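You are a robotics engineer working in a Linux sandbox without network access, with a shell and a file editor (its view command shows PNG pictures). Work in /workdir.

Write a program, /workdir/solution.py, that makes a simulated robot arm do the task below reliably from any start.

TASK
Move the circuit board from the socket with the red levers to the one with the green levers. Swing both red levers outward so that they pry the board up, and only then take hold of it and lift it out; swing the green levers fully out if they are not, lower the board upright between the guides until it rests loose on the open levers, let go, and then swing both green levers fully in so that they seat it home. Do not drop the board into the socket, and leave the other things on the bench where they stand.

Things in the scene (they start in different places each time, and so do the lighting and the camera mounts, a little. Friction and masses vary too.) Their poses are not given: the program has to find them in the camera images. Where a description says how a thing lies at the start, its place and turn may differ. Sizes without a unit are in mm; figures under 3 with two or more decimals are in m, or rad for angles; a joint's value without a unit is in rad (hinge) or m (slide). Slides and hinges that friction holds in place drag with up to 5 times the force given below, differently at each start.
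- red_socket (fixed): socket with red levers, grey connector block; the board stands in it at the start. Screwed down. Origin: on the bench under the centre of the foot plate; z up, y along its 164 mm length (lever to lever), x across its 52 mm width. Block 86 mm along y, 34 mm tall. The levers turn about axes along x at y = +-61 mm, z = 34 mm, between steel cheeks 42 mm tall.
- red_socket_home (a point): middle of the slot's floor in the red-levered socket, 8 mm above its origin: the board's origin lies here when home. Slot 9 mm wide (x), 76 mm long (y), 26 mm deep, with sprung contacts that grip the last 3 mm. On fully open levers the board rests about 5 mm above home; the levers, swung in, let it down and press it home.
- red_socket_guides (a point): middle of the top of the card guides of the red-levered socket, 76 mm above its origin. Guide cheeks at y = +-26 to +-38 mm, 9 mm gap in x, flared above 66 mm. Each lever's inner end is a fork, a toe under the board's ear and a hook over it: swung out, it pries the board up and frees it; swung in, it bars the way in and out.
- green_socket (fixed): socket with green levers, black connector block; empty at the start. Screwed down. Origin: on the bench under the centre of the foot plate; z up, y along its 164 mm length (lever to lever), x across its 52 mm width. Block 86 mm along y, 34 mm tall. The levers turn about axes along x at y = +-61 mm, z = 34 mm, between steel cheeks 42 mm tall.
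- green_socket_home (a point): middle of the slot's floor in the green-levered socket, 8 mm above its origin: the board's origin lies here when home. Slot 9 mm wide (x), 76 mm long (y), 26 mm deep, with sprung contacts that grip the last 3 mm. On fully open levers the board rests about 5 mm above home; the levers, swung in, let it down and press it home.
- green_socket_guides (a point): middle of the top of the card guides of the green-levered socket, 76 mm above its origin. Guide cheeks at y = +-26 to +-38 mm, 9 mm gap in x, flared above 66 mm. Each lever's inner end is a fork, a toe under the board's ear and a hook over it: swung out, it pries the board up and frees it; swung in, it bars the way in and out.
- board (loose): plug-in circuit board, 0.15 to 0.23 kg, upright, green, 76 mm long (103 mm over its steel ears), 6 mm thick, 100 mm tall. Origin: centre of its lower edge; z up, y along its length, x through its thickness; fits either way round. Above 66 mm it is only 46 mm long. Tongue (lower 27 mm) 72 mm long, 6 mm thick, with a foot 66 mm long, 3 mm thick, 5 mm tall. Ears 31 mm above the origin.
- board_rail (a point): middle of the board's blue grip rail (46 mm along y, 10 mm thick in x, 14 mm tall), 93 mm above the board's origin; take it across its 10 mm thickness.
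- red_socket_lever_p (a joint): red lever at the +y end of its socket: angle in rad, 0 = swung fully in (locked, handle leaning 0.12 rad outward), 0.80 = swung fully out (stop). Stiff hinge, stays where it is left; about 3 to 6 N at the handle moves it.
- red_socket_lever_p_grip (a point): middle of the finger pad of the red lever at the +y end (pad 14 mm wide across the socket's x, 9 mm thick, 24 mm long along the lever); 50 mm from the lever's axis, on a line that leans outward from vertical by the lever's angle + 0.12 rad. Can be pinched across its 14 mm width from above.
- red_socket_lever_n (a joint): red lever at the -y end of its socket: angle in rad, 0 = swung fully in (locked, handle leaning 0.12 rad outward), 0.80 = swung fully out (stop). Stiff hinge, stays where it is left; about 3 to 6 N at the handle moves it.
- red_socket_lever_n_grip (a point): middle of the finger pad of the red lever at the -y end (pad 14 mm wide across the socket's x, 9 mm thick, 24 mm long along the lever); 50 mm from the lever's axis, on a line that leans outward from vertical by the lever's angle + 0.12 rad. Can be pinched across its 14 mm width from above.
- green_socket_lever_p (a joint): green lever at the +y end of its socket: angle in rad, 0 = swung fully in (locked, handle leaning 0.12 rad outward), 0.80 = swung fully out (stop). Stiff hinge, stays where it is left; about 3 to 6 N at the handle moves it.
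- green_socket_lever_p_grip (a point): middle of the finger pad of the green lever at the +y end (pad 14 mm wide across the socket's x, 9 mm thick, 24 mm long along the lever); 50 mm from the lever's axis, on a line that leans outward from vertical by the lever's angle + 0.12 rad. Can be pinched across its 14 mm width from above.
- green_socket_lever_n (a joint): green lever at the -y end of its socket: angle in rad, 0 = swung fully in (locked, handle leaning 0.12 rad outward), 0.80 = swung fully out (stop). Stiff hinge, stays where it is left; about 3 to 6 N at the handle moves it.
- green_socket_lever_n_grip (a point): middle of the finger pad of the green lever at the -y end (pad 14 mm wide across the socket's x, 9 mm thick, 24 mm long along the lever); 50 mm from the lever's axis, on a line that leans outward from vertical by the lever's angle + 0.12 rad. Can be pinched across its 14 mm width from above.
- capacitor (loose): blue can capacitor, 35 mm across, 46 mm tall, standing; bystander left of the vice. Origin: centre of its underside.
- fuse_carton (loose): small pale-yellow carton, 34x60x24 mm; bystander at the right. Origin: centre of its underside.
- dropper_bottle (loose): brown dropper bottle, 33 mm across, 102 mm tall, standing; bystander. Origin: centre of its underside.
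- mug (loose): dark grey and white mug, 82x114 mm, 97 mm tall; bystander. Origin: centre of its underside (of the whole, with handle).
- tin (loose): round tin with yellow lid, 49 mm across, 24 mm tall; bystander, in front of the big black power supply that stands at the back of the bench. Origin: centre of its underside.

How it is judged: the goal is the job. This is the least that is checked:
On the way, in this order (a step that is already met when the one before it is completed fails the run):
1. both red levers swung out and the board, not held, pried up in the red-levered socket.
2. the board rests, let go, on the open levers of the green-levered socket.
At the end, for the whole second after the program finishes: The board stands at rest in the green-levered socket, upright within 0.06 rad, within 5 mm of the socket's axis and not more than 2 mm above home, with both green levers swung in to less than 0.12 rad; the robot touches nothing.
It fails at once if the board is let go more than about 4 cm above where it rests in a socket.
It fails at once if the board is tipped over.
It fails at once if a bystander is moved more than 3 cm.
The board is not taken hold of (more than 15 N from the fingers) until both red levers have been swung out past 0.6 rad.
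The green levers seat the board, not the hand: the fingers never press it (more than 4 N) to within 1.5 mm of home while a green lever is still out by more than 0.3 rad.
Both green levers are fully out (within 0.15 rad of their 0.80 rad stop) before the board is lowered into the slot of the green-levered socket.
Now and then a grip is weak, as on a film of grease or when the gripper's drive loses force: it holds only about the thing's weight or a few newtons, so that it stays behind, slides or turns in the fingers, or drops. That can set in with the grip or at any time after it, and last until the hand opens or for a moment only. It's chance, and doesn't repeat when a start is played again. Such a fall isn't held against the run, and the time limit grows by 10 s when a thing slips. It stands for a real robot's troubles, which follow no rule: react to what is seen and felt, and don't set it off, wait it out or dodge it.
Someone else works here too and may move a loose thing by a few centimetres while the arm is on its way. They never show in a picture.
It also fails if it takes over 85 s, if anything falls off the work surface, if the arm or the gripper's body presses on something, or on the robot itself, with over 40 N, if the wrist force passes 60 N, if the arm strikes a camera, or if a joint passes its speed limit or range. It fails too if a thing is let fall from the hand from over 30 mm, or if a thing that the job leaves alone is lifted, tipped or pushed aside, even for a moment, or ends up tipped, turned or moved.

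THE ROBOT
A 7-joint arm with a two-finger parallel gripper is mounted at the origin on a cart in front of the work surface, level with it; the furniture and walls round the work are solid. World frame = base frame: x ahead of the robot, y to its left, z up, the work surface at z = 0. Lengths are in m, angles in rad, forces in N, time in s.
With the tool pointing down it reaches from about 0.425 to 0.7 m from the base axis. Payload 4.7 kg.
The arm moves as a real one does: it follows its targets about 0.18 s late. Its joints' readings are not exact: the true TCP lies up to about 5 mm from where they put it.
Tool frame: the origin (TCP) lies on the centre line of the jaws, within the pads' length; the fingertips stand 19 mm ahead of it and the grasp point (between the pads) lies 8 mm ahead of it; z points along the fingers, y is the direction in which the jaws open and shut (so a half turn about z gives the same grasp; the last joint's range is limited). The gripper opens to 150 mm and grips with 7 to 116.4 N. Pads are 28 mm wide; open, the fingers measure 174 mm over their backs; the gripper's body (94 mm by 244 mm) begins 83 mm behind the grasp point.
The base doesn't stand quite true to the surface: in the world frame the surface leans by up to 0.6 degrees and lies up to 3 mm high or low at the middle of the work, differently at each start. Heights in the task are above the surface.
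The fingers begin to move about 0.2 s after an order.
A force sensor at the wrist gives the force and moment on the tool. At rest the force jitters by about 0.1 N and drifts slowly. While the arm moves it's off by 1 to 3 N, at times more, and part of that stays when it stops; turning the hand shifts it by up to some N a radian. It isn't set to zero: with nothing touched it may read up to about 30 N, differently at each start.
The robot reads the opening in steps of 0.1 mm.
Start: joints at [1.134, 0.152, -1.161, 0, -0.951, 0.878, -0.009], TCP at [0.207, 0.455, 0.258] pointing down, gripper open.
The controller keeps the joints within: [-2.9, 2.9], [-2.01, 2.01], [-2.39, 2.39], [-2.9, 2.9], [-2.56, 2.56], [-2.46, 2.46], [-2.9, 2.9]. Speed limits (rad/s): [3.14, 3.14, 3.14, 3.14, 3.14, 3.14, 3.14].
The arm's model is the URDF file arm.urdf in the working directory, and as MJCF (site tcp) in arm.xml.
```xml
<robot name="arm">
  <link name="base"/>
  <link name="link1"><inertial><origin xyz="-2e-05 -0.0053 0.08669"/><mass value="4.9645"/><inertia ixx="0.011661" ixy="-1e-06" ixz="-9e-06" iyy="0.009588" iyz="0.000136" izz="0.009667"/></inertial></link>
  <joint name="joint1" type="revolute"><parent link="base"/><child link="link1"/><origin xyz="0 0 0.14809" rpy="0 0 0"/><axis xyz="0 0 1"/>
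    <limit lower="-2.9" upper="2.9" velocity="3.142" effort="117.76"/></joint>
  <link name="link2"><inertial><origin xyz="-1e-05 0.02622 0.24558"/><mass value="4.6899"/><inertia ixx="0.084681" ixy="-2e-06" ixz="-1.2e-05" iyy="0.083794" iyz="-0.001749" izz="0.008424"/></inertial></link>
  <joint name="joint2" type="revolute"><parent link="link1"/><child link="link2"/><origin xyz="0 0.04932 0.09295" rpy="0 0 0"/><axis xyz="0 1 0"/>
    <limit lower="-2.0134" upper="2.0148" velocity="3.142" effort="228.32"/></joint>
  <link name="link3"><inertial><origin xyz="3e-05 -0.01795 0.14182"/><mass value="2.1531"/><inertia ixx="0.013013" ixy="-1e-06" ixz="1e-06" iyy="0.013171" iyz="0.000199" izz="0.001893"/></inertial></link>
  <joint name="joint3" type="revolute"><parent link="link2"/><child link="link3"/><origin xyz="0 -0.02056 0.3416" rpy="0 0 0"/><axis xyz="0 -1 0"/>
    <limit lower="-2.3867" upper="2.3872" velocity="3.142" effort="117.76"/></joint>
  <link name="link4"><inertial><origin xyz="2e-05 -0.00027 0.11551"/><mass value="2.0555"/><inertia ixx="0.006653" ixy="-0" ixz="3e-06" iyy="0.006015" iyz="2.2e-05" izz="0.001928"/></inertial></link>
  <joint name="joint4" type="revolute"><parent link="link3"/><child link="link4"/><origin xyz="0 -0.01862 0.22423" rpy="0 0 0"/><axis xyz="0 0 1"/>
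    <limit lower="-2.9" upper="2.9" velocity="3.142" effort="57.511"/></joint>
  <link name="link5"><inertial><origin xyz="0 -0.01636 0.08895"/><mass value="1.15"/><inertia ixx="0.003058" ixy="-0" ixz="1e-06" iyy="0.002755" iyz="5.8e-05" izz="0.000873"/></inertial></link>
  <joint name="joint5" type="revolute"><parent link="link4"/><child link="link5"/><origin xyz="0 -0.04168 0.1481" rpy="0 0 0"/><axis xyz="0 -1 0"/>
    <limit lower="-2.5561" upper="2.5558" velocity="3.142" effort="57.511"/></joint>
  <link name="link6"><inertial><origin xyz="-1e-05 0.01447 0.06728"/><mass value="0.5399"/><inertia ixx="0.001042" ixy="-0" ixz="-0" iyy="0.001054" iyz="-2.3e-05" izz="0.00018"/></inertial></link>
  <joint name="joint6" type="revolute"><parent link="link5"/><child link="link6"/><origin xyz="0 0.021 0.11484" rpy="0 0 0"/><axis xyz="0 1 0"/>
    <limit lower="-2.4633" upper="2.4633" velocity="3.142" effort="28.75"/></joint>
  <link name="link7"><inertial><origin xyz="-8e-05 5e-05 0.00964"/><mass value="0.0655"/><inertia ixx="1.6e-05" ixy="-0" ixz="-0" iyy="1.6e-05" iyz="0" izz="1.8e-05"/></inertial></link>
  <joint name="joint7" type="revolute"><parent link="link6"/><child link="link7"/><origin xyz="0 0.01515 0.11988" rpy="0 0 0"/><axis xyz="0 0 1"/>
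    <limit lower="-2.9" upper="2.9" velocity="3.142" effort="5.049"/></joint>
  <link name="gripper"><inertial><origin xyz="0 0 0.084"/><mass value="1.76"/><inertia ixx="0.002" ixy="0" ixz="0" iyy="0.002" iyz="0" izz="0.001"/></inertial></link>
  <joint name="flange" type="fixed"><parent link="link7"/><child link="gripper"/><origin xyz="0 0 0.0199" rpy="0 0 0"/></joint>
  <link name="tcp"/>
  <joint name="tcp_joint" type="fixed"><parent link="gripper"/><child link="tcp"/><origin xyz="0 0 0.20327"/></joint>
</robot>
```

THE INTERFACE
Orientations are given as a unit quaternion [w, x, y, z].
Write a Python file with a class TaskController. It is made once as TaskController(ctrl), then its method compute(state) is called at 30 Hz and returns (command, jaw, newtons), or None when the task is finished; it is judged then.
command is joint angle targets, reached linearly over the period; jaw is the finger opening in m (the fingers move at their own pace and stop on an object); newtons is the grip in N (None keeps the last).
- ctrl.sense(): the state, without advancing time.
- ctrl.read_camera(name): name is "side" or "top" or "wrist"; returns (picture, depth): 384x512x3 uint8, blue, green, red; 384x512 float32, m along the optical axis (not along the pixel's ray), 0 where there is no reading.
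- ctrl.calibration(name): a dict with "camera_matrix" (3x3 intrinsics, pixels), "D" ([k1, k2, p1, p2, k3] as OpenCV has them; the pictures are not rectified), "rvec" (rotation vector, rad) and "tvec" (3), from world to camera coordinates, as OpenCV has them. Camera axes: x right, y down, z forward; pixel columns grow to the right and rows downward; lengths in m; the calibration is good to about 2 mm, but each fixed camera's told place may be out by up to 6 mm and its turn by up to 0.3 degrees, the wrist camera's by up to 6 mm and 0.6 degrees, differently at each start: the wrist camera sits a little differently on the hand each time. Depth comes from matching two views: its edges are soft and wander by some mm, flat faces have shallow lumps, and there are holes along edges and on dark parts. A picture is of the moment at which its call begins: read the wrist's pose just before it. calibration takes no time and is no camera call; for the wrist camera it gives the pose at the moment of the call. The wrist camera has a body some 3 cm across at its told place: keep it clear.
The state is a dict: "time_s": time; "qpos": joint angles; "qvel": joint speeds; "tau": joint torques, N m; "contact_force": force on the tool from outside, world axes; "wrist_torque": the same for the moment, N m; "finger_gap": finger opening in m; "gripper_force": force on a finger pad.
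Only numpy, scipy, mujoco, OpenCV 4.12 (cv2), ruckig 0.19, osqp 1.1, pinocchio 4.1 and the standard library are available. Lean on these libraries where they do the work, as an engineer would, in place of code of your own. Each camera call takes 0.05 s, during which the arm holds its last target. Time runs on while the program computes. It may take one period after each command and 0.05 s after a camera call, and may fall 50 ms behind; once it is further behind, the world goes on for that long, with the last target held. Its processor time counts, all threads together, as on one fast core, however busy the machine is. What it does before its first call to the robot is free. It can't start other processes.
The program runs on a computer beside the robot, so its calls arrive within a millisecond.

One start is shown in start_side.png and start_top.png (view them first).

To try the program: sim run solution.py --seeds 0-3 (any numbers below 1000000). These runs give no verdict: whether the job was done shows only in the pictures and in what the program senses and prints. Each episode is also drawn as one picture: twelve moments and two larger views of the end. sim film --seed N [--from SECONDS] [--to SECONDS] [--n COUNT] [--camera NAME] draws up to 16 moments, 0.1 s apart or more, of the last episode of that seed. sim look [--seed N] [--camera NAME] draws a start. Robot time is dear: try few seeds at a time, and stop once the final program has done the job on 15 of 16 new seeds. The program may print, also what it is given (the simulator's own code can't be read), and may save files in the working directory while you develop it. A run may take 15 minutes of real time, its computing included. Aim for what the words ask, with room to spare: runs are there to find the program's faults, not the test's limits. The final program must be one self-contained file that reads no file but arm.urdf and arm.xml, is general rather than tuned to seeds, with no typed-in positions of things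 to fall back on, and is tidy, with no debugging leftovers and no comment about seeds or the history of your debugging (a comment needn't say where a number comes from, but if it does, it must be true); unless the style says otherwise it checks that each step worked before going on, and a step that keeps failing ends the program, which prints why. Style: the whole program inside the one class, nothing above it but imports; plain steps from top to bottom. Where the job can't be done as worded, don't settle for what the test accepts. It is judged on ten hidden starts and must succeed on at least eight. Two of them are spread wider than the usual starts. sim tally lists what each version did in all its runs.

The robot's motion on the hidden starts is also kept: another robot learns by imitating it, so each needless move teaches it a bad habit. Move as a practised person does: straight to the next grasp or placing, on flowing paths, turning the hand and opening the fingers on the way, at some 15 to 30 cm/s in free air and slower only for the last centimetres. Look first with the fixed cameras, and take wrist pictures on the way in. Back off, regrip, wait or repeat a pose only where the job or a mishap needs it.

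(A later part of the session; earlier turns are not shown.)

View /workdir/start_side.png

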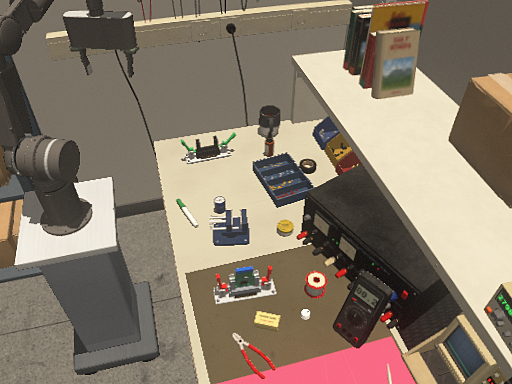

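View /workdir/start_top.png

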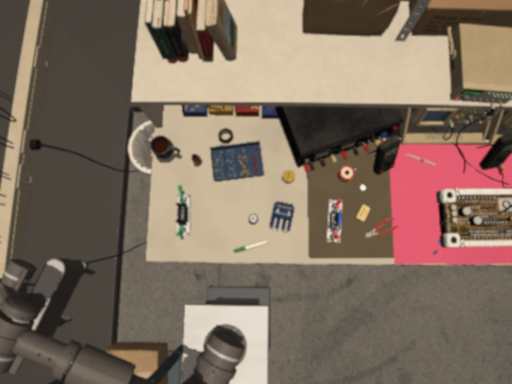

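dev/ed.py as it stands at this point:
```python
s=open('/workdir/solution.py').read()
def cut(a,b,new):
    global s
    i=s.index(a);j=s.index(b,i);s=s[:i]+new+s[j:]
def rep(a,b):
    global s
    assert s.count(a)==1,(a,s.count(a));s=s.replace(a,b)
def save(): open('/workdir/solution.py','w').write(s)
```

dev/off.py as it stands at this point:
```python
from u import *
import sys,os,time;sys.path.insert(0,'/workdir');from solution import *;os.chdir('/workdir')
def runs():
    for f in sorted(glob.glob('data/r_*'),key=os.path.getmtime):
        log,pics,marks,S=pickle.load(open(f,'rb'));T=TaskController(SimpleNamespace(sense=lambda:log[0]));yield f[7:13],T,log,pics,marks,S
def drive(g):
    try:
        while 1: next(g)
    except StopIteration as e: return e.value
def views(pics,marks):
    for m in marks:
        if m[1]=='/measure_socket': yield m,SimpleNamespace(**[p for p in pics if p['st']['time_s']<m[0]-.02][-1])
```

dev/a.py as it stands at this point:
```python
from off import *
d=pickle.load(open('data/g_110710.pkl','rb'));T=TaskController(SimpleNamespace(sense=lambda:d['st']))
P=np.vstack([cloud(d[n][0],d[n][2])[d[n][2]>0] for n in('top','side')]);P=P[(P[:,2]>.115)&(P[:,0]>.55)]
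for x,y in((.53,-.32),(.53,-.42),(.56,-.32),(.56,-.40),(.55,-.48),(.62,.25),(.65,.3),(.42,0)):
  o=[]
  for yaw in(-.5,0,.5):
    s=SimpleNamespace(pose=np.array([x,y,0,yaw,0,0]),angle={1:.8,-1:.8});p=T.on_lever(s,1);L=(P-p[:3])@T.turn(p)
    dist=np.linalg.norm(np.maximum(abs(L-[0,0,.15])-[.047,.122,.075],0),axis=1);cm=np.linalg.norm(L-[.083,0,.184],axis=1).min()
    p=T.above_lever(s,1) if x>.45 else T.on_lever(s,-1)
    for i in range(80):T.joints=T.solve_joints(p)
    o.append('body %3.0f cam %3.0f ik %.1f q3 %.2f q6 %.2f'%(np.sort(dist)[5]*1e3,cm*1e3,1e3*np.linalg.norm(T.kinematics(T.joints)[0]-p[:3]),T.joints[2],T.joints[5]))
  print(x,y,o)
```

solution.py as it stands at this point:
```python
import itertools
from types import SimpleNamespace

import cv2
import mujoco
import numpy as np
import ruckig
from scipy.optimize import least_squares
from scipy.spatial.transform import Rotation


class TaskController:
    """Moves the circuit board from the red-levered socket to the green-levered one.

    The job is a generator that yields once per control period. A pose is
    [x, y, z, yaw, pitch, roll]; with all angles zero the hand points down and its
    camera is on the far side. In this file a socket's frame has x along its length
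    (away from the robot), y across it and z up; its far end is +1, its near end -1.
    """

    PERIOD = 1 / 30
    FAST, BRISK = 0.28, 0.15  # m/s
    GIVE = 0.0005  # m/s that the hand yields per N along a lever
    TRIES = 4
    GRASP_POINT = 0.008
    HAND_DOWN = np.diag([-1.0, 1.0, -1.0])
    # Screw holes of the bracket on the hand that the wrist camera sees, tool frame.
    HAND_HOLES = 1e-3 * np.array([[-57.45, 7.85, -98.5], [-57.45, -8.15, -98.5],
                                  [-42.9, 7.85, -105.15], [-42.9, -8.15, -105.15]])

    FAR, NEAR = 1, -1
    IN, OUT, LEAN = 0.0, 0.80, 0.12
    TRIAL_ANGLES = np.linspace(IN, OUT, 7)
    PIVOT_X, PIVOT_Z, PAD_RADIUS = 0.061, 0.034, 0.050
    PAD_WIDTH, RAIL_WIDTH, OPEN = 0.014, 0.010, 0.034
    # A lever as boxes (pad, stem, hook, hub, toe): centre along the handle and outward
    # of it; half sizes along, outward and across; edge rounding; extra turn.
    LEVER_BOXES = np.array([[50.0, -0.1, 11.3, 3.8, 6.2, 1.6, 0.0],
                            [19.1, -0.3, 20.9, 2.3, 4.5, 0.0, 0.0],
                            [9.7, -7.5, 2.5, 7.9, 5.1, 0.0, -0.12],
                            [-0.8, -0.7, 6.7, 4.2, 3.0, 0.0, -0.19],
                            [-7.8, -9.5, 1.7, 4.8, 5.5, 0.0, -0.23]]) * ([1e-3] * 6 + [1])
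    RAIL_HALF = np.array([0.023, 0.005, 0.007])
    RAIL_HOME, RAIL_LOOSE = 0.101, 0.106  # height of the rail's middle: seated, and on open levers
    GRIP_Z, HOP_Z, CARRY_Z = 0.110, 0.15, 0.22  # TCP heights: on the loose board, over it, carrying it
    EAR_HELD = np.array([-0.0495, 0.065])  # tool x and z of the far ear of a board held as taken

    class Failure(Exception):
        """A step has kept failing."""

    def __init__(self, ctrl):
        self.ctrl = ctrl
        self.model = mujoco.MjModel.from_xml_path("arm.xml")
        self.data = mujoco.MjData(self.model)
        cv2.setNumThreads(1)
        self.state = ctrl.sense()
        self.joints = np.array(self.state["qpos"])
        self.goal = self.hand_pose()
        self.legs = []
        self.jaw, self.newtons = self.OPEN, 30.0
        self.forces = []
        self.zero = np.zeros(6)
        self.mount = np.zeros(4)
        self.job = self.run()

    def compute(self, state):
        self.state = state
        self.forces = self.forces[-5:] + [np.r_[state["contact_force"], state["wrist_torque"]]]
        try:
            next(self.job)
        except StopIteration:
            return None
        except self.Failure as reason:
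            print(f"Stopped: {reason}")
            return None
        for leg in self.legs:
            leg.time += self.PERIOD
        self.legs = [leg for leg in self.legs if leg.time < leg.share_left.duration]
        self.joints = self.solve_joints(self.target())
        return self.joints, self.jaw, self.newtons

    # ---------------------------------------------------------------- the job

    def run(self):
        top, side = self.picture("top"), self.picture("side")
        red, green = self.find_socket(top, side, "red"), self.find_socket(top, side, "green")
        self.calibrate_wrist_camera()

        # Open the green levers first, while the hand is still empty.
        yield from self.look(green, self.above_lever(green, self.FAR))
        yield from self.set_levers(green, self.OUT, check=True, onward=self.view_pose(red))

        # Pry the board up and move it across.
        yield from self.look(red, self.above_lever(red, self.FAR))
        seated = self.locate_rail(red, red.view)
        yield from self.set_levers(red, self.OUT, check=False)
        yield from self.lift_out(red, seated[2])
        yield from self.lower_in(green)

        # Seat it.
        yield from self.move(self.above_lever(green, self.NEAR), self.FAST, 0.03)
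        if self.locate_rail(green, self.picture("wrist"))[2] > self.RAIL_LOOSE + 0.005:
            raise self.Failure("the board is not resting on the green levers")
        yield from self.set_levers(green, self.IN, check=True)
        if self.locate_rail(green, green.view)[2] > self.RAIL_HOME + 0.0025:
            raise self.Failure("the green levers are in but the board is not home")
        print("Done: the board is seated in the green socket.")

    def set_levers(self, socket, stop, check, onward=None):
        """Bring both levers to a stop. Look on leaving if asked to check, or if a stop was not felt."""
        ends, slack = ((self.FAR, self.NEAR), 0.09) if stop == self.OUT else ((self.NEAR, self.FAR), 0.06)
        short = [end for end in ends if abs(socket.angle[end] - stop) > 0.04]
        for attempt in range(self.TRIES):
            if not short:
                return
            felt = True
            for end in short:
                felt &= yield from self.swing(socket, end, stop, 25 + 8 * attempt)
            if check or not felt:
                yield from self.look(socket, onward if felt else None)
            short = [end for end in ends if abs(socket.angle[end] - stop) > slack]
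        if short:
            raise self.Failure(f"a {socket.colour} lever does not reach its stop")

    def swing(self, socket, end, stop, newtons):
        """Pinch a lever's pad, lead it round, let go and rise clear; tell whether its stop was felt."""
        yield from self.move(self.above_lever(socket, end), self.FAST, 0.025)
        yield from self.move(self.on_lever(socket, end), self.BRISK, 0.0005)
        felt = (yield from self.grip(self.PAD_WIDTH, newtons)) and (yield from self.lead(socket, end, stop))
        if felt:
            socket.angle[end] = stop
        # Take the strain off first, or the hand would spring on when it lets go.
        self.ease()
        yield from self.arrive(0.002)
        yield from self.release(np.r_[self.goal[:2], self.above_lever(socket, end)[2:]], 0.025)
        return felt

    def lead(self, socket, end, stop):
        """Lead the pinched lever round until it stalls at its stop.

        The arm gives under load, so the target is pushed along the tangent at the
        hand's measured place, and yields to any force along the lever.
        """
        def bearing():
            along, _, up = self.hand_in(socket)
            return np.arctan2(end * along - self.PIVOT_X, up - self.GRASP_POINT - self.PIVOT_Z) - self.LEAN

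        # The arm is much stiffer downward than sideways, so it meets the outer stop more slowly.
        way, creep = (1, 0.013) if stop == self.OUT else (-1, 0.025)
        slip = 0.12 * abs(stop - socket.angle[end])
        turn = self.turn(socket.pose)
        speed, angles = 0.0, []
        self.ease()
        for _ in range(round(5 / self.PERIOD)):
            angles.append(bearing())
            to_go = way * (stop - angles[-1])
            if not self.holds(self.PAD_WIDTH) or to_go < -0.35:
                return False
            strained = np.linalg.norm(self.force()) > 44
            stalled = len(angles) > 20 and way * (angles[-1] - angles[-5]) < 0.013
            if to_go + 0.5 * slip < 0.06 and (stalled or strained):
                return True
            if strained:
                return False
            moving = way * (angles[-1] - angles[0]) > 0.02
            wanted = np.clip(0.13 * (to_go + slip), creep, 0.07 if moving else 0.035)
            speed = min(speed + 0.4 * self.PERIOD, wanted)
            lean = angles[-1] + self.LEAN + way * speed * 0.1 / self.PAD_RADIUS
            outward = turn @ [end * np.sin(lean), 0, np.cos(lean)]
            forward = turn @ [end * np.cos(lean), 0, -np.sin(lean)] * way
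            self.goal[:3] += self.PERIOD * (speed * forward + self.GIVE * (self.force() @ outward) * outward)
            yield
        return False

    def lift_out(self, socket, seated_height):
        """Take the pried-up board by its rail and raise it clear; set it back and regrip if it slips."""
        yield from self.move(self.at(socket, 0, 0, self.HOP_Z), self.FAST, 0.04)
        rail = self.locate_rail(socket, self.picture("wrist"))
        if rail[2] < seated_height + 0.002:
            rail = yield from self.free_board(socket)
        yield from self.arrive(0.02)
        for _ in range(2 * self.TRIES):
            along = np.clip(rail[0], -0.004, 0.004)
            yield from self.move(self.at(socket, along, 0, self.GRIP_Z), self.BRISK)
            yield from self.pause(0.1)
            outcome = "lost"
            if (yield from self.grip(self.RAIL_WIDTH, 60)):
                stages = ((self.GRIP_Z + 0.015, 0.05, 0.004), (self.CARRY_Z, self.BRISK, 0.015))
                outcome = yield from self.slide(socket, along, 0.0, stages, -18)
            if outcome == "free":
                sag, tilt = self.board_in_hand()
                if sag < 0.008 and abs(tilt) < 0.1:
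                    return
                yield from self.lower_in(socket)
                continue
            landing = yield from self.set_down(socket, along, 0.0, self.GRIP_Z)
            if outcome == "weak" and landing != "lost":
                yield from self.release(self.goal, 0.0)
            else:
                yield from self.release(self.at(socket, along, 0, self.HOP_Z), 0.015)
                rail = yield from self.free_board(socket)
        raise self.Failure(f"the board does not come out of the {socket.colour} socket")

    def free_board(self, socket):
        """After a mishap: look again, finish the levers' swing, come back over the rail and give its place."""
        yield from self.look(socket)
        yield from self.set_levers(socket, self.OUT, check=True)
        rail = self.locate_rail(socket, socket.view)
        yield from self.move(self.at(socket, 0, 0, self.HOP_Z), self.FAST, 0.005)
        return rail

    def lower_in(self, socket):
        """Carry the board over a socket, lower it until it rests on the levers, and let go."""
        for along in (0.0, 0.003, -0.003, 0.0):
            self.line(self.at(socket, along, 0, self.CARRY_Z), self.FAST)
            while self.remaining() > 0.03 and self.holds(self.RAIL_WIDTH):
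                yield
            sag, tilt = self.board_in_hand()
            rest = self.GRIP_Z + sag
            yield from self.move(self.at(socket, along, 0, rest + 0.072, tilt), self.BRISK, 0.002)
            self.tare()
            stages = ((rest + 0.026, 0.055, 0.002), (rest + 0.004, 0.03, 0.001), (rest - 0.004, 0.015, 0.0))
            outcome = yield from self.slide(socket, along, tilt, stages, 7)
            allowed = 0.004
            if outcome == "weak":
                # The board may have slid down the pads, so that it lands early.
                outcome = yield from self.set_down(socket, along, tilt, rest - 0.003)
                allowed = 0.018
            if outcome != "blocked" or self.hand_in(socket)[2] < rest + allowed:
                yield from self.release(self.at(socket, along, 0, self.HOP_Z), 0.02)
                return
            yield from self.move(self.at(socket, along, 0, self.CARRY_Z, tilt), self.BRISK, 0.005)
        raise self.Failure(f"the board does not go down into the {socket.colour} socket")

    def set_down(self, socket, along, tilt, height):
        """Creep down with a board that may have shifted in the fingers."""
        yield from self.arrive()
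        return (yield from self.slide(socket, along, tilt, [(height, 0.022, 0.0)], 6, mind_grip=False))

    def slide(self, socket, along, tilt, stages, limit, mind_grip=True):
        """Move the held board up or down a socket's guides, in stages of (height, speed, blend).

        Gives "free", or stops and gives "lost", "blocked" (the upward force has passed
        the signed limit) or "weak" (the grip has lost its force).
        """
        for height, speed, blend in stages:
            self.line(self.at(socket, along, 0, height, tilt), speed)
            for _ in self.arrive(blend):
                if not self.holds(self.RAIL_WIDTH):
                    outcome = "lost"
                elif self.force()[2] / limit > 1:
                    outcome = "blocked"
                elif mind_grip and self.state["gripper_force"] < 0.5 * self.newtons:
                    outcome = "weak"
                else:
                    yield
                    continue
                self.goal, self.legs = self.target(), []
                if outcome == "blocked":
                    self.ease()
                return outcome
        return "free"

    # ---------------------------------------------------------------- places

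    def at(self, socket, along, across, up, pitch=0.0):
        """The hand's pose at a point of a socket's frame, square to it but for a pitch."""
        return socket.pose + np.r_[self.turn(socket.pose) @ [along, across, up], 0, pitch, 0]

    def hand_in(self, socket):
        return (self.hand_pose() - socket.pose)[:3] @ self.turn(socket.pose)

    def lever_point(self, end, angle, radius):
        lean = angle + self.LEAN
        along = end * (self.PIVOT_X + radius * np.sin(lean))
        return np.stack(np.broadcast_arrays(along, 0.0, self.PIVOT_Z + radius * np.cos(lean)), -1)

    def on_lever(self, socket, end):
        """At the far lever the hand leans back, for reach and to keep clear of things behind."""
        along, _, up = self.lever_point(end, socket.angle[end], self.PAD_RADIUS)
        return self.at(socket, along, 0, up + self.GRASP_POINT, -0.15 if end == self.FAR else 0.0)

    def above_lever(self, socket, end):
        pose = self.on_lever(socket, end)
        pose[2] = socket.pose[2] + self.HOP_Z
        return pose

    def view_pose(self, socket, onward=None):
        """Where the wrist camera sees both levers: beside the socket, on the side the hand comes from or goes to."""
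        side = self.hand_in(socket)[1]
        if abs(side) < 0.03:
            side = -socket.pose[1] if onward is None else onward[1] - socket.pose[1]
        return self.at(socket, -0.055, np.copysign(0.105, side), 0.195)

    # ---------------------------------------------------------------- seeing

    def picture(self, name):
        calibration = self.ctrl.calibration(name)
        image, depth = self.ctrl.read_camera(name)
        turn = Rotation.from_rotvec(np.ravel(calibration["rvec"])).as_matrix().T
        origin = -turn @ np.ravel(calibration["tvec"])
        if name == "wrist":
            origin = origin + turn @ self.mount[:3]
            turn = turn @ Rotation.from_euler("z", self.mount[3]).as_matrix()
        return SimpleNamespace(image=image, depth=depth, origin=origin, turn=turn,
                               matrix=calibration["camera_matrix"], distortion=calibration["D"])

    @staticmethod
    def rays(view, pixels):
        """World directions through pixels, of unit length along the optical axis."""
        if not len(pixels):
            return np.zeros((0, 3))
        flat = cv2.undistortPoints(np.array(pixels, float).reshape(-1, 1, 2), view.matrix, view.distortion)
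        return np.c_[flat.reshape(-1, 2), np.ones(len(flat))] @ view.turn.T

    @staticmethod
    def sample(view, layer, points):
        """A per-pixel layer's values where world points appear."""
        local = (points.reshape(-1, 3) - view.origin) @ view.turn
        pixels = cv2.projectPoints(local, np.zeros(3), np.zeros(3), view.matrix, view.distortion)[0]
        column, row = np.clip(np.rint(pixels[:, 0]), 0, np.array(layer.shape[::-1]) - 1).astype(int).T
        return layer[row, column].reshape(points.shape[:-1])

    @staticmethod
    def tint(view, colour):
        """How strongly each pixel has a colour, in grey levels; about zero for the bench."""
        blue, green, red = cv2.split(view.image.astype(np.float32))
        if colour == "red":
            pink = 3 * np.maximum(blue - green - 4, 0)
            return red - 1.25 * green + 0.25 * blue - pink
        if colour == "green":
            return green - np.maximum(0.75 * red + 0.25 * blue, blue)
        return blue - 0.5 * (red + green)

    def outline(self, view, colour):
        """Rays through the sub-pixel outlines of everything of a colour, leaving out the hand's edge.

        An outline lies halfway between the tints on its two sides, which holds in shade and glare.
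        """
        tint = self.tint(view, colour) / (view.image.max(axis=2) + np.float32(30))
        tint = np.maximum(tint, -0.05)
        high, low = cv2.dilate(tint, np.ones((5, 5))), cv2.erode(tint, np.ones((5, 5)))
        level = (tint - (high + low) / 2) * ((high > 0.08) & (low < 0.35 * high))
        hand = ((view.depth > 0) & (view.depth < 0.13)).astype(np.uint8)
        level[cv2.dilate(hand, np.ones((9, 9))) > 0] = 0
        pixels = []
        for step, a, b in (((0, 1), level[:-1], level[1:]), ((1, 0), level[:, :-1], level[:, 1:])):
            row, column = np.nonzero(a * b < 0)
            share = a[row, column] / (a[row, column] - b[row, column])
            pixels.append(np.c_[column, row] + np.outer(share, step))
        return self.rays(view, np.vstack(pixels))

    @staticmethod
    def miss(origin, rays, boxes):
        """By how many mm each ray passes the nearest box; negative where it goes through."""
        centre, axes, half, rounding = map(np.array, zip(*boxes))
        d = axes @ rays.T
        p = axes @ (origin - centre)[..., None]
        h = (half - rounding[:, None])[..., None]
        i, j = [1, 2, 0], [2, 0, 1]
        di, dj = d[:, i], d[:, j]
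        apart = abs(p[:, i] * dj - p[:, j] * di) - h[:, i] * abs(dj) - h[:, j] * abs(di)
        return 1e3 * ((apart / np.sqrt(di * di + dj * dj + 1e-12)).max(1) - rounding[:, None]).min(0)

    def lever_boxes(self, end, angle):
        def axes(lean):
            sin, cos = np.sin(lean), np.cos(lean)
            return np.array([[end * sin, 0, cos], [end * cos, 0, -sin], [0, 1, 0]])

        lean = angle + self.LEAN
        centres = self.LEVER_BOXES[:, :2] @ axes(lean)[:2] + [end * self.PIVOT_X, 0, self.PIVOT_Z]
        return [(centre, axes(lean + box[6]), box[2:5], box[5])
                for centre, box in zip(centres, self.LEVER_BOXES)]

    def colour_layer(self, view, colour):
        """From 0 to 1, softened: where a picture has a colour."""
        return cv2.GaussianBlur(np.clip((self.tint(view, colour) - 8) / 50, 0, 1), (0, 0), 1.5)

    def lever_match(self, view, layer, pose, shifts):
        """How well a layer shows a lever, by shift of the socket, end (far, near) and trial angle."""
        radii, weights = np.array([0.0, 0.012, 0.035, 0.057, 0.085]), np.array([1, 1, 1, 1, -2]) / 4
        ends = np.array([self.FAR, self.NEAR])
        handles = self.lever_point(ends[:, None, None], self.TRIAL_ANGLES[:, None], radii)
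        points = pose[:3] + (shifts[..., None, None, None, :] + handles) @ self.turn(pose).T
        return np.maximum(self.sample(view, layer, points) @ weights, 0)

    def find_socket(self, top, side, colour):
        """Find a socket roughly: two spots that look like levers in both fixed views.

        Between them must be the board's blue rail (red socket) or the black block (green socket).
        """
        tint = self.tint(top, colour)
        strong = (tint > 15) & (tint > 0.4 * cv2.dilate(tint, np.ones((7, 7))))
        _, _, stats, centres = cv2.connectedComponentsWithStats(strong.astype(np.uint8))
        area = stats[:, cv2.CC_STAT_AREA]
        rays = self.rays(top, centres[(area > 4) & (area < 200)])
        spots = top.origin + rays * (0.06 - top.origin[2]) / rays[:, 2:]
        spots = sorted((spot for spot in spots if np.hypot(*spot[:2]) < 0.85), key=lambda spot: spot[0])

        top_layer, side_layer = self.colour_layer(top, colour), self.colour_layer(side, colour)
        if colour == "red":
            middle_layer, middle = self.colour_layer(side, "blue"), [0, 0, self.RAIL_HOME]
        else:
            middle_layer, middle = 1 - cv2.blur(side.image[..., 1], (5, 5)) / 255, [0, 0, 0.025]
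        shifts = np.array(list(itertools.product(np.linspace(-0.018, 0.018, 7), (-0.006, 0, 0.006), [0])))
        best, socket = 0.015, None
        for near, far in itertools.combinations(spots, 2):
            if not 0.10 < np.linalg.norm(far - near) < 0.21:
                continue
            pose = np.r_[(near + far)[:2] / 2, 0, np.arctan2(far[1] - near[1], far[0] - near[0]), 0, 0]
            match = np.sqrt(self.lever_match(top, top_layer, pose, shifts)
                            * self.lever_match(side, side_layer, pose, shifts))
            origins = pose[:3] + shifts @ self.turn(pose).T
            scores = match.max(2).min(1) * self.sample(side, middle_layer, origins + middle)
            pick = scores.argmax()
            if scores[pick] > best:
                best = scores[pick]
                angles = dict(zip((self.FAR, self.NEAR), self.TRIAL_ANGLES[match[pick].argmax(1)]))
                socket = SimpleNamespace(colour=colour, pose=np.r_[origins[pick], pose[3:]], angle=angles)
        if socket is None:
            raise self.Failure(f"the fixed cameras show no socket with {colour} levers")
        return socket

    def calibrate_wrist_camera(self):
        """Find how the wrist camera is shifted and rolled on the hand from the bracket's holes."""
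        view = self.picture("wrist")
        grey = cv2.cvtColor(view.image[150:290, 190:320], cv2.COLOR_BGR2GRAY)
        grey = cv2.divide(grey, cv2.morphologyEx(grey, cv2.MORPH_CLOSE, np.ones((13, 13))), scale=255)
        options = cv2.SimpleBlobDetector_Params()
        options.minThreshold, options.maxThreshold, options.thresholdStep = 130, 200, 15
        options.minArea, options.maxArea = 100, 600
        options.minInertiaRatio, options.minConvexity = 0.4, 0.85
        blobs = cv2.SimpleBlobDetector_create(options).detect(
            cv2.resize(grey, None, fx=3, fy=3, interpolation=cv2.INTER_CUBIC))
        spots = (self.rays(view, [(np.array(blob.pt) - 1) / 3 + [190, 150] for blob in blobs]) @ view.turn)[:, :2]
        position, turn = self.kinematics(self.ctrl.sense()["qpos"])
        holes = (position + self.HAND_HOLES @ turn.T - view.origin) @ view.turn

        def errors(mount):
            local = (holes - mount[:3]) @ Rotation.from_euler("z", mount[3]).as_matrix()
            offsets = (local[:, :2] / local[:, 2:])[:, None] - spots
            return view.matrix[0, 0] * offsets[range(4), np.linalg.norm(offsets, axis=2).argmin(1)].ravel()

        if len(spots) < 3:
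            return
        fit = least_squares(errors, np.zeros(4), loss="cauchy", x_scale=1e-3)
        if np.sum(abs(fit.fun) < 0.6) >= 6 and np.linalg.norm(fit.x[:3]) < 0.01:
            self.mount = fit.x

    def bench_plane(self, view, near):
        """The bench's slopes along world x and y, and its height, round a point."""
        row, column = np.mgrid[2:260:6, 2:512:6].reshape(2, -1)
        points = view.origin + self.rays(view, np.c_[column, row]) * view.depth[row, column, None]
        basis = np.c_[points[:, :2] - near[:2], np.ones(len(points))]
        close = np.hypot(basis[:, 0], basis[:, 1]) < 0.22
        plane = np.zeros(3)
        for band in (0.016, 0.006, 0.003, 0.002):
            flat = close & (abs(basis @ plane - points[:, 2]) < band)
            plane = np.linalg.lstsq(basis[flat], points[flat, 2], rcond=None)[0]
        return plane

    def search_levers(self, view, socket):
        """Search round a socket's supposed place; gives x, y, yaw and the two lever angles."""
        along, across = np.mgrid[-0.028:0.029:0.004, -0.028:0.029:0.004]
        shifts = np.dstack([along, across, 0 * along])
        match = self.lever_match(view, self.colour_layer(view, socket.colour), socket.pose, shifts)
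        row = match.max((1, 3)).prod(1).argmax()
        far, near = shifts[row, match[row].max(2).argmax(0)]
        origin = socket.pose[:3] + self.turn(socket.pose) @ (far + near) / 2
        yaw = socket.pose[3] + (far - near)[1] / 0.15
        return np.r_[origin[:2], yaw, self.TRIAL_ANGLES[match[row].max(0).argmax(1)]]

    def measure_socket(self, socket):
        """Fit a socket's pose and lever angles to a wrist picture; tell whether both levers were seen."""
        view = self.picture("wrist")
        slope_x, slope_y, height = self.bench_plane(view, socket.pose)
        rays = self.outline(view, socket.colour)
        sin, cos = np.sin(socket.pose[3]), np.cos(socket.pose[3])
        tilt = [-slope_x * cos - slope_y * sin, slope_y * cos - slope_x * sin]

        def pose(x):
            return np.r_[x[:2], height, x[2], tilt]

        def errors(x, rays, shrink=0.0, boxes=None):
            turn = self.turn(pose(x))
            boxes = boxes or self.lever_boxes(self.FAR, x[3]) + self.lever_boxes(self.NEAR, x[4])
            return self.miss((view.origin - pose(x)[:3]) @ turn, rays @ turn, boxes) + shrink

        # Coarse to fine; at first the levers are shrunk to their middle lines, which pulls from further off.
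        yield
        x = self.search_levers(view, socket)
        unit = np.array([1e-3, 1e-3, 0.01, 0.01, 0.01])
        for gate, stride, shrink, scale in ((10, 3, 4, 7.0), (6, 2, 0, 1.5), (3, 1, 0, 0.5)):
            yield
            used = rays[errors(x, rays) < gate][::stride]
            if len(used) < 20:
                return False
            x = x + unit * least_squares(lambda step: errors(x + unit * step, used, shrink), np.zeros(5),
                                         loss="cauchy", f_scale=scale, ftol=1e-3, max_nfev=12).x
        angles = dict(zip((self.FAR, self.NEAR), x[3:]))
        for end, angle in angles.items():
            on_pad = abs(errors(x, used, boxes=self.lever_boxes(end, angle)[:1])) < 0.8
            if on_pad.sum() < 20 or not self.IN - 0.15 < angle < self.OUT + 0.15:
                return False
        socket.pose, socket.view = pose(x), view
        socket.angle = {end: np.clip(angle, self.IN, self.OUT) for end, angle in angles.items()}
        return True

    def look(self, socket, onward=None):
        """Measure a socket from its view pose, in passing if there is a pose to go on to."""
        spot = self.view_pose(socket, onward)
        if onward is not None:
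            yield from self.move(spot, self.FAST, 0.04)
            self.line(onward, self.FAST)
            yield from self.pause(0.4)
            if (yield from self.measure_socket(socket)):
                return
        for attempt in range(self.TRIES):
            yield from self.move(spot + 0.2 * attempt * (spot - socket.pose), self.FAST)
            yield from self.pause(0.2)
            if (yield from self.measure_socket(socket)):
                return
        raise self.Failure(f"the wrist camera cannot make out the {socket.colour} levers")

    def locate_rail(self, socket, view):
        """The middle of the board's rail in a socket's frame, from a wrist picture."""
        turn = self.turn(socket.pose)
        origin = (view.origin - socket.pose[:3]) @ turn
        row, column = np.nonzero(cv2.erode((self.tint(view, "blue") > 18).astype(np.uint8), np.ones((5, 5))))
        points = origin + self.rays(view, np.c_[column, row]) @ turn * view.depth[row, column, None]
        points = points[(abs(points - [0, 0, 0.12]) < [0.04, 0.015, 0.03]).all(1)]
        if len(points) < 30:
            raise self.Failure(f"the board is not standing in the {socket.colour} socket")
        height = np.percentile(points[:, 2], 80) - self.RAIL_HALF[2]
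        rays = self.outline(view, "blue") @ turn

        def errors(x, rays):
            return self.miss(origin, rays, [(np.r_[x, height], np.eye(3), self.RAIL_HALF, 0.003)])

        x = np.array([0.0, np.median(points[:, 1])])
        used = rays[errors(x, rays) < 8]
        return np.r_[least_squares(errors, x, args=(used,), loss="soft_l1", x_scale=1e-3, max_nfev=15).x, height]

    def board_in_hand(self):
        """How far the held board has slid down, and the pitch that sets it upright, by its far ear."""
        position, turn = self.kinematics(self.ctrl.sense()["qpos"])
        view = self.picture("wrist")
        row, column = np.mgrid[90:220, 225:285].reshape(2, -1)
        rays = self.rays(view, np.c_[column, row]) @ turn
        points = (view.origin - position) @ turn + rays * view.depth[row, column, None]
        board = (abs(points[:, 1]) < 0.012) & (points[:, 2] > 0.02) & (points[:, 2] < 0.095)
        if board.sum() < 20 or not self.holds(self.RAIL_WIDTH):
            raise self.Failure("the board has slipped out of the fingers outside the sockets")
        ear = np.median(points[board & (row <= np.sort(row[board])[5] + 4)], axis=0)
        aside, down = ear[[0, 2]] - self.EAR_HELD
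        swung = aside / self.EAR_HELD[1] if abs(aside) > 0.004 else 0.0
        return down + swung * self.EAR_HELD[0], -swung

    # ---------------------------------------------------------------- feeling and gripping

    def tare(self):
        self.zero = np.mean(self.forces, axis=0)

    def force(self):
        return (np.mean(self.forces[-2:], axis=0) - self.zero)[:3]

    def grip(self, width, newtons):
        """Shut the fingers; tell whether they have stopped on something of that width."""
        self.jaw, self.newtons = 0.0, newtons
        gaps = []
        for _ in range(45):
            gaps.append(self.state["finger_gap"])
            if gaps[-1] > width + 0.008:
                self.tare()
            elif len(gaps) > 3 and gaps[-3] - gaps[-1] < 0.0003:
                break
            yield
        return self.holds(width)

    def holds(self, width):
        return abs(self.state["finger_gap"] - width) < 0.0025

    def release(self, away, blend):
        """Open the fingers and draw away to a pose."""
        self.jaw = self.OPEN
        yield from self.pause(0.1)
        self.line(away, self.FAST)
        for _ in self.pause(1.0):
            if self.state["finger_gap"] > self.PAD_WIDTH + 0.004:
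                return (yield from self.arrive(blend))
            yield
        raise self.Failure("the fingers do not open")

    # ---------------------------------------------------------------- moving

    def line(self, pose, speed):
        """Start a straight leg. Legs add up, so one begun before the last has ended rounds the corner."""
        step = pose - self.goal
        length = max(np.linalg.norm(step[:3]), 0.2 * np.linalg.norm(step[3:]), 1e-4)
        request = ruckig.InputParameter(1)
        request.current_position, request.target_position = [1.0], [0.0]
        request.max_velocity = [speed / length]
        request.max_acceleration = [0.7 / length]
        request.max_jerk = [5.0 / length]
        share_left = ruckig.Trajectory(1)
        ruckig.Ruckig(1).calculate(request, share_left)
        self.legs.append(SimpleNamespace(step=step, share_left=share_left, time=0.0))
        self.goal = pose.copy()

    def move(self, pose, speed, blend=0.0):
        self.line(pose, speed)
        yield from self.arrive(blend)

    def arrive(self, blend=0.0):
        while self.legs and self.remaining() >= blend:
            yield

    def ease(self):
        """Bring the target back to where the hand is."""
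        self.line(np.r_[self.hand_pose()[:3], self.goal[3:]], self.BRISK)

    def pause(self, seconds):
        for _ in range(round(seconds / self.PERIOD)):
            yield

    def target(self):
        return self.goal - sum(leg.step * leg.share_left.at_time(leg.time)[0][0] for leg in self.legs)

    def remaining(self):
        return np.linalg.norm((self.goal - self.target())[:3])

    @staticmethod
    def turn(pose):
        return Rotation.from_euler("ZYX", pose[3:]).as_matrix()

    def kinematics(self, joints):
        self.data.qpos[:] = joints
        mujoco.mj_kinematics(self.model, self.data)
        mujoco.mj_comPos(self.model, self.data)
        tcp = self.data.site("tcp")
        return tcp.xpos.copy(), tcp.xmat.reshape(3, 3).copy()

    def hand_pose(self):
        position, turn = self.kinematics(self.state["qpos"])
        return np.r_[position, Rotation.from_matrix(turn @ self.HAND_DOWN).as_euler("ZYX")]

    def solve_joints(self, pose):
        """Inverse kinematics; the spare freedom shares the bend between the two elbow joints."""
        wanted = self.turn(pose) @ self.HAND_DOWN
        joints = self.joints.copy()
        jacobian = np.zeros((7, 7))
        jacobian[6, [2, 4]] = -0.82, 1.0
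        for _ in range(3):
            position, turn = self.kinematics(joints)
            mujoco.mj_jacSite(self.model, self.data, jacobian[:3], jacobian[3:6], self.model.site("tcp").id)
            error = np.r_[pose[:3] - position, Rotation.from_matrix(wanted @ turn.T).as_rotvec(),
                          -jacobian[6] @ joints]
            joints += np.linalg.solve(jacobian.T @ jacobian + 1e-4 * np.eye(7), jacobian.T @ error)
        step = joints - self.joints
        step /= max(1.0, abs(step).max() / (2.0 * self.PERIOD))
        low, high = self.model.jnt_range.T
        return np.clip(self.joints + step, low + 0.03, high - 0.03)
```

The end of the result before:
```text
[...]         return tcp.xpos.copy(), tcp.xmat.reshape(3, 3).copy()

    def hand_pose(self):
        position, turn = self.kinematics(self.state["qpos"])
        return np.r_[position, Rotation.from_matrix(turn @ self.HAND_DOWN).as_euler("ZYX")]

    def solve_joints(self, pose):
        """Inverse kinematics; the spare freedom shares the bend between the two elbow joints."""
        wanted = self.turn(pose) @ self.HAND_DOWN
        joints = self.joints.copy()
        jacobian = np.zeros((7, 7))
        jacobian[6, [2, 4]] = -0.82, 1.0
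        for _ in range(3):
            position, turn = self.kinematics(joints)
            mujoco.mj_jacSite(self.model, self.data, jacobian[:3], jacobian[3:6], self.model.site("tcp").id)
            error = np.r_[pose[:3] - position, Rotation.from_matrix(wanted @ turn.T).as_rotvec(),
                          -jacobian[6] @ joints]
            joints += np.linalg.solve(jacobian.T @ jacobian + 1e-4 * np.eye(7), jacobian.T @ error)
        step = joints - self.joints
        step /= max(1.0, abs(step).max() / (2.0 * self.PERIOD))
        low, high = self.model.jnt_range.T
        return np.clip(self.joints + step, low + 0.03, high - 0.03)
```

```bash
cd /workdir/dev; python3 - <<'E'
from ed import *
rep("-0.15 if end","-0.22 if end")
rep('[np.r_[state["contact_force"], state["wrist_torque"]]]','[np.array(state["contact_force"])]')
rep("self.zero = np.zeros(6)","self.zero = np.zeros(3)")
rep("(np.mean(self.forces[-2:], axis=0) - self.zero)[:3]","np.mean(self.forces[-2:], axis=0) - self.zero")
cut("            strained = np","            wanted =",'''            force = np.linalg.norm(self.force())
            moving = way * (angles[-1] - angles[0]) > 0.02
            stalled = len(angles) > 20 and (moving or force > 28) and way * (angles[-1] - angles[-5]) < 0.013
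            near_stop = to_go + 0.8 * slip < 0.09
            if force > 44 or (stalled and near_stop):
                return near_stop
''')
rep("socket.angle[end])\n        turn","socket.angle[end])  # the hand gains on the pad that twists in it\n        turn")
rep('''from the bracket's holes."""''','''from the bracket's holes.

        If they cannot be made out, the told calibration stands.
        """''')
rep('''        # Coarse to fine; at first the levers are shrunk to their middle lines, which pulls from further off.
        yield
        x = self.search_levers(view, socket)
''','''        # Coarse to fine, one stage per control period so that the arm keeps moving.
        # At first the levers are shrunk to their middle lines, which pulls from further off.
        yield
        x = self.search_levers(view, socket)
''')
rep('"""Where the wrist camera sees both levers: beside the socket, on the side the hand comes from or goes to."""','"""Where the wrist camera sees both levers: beside the socket, on the hand\'s way in or out."""')
save()
E
cat > a.py <<'E'
from off import *
src=open('solution.py').read().replace("        if len(points) < 30:","        ALL.append(len(points))\n        if len(points) < 30:");G={'ALL':[]};exec(src,G)
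for n,T,log,pics,marks,S in runs():
    T=G['TaskController'](T.ctrl);G['ALL'].clear()
    for m in marks:
        if m[1]=='locate_rail':
            v=SimpleNamespace(**[p for p in pics if p['st']['time_s']<m[0]+.01][-1]);s=min(S.values(),key=lambda s:np.linalg.norm(s['pose'][:3]-v.origin));T.locate_rail(SimpleNamespace(**s),v)
    print(n,G['ALL'])
E
python3 a.py
```

```text
322486 [494, 242, 377]
318973 [502, 475, 462, 319, 357]
329945 [526, 308, 393]
345748 [476, 202, 352]
329938 [537, 250, 375]
312122 [496, 149, 372]
314973 [493, 250, 328]
317414 [524, 358, 388]
293073 [528, 252, 231]
328941 [535, 231, 385]
316627 [492, 259, 384]
299118 [527, 343, 402]
309123 [525, 231, 382]
301887 [477, 322, 342]
343194 [361, 516, 313, 363]
305933 [357, 535, 222, 363]
324219 [354, 482, 211, 372]
343446 [345, 483, 225, 374]
333080 [386, 548, 181, 387]
314134 [369, 476, 282, 361]
348835 [374, 543, 171, 368]
327292 [338, 502, 218, 378]
```

```bash
cd /workdir; sim run solution.py --seeds 5000-5007 | grep -v -e 'printed:'
```

```text
seed 5000: ran (42.52 s)
  peaks (forces smoothed over 0.04 s; joint_speed as a share of its limit): {'wrist_N': 30.31, 'joint_speed': 0.33}
    Done: the board is seated in the green socket.
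seed 5001: ran (37.38 s)
  peaks (forces smoothed over 0.04 s; joint_speed as a share of its limit): {'wrist_N': 27.84, 'joint_speed': 0.5}
    Done: the board is seated in the green socket.
seed 5002: ran (42.45 s)
  peaks (forces smoothed over 0.04 s; joint_speed as a share of its limit): {'wrist_N': 26.14, 'joint_speed': 0.36}
    Done: the board is seated in the green socket.
seed 5003: ran (42.55 s)
  peaks (forces smoothed over 0.04 s; joint_speed as a share of its limit): {'wrist_N': 29.03, 'joint_speed': 0.26}
    Done: the board is seated in the green socket.
seed 5004: ran (37.95 s)
  peaks (forces smoothed over 0.04 s; joint_speed as a share of its limit): {'wrist_N': 26.29, 'joint_speed': 0.4}
    Done: the board is seated in the green socket.
seed 5005: ran (40.98 s)
  peaks (forces smoothed over 0.04 s; joint_speed as a share of its limit): {'wrist_N': 27.28, 'joint_speed': 0.33}
    Done: the board is seated in the green socket.
seed 5006: ran (42.35 s)
  peaks (forces smoothed over 0.04 s; joint_speed as a share of its limit): {'wrist_N': 28.98, 'joint_speed': 0.26}
    Done: the board is seated in the green socket.
seed 5007: ran (40.88 s)
  peaks (forces smoothed over 0.04 s; joint_speed as a share of its limit): {'wrist_N': 29.54, 'joint_speed': 0.38}
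    Done: the board is seated in the green socket.
seed 5000 drawn, picture: /workdir/pics/film_58_5000.png
seed 5001 drawn, picture: /workdir/pics/film_58_5001.png
seed 5002 drawn, picture: /workdir/pics/film_58_5002.png
seed 5003 drawn, picture: /workdir/pics/film_58_5003.png
seed 5004 drawn, picture: /workdir/pics/film_58_5004.png
seed 5005 drawn, picture: /workdir/pics/film_58_5005.png
seed 5006 drawn, picture: /workdir/pics/film_58_5006.png
seed 5007 drawn, picture: /workdir/pics/film_58_5007.png
8 run
```

```bash
cd /workdir; sim run solution.py --seeds 5008-5015 | grep -v -e 'printed:' -e drawn; sim tally; python3 - <<'E'
import cv2,glob,numpy as np
f=sorted(glob.glob('pics/film_*_50??.png'),key=lambda s:s[-8:]);I=[cv2.resize(cv2.imread(x)[675:1005,:600],None,fx=.8,fy=.8) for x in f][:16]
cv2.imwrite('pics/a.png',np.vstack([np.hstack(I[i:i+4]) for i in range(0,16,4)]))
E
```

View /workdir/pics/a.png

```text
seed 5008: ran (41.82 s)
  peaks (forces smoothed over 0.04 s; joint_speed as a share of its limit): {'wrist_N': 27.54, 'joint_speed': 0.26}
    Done: the board is seated in the green socket.
seed 5009: ran (40.82 s)
  peaks (forces smoothed over 0.04 s; joint_speed as a share of its limit): {'wrist_N': 33.73, 'joint_speed': 0.25}
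    Done: the board is seated in the green socket.
seed 5010: ran (37.45 s)
  peaks (forces smoothed over 0.04 s; joint_speed as a share of its limit): {'wrist_N': 26.74, 'joint_speed': 0.3}
    Done: the board is seated in the green socket.
seed 5011: ran (42.08 s)
  peaks (forces smoothed over 0.04 s; joint_speed as a share of its limit): {'wrist_N': 31.02, 'joint_speed': 0.27}
    Done: the board is seated in the green socket.
seed 5012: ran (43.32 s)
  peaks (forces smoothed over 0.04 s; joint_speed as a share of its limit): {'wrist_N': 26.82, 'joint_speed': 0.26}
    Done: the board is seated in the green socket.
seed 5013: ran (43.28 s)
  peaks (forces smoothed over 0.04 s; joint_speed as a share of its limit): {'wrist_N': 31.13, 'joint_speed': 0.44}
    Done: the board is seated in the green socket.
seed 5014: ran (47.65 s)
  peaks (forces smoothed over 0.04 s; joint_speed as a share of its limit): {'wrist_N': 31.03, 'joint_speed': 0.47}
    Done: the board is seated in the green socket.
seed 5015: ran (37.72 s)
  peaks (forces smoothed over 0.04 s; joint_speed as a share of its limit): {'wrist_N': 26.79, 'joint_speed': 0.4}
    Done: the board is seated in the green socket.
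8 run
version 1, dev/grab.py: 6 runs, on seeds 0-5; peak wrist force 4 N, highest fall 0 mm, largest shift of a thing to be left alone 0 mm
version 2, dev/hover.py: 2 runs, on seeds 1-2; peak wrist force 6 N, highest fall 0 mm, largest shift of a thing to be left alone 0 mm
version 3, dev/logged.py: 1 runs, on seeds 2; peak wrist force 37 N, highest fall 0 mm, largest shift of a thing to be left alone 0 mm
version 4, dev/logged.py: 2 runs, on seeds 2-3; peak wrist force 51 N, highest fall 0 mm, largest shift of a thing to be left alone 0 mm
version 5, dev/logged.py: 4 runs, on seeds 4-7; peak wrist force 46 N, highest fall 0 mm, largest shift of a thing to be left alone 0 mm
version 6, dev/logged.py: 8 runs, on seeds 103-110; peak wrist force 46 N, highest fall 0 mm, largest shift of a thing to be left alone 7 mm
version 7, dev/grab.py: 16 runs, on seeds 100-102,111-123; peak wrist force 5 N, highest fall 0 mm, largest shift of a thing to be left alone 0 mm
version 8, dev/logged.py: 8 runs, on seeds 111-118; peak wrist force 34 N, highest fall 0 mm, largest shift of a thing to be left alone 4 mm
version 9, dev/logged.py: 3 runs, on seeds 113-114,118; peak wrist force 32 N, highest fall 11 mm, largest shift of a thing to be left alone 0 mm
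version 10, solution.py as it stands: 16 runs, on seeds 5000-5015; peak wrist force 34 N, highest fall 0 mm, largest shift of a thing to be left alone 0 mm
```

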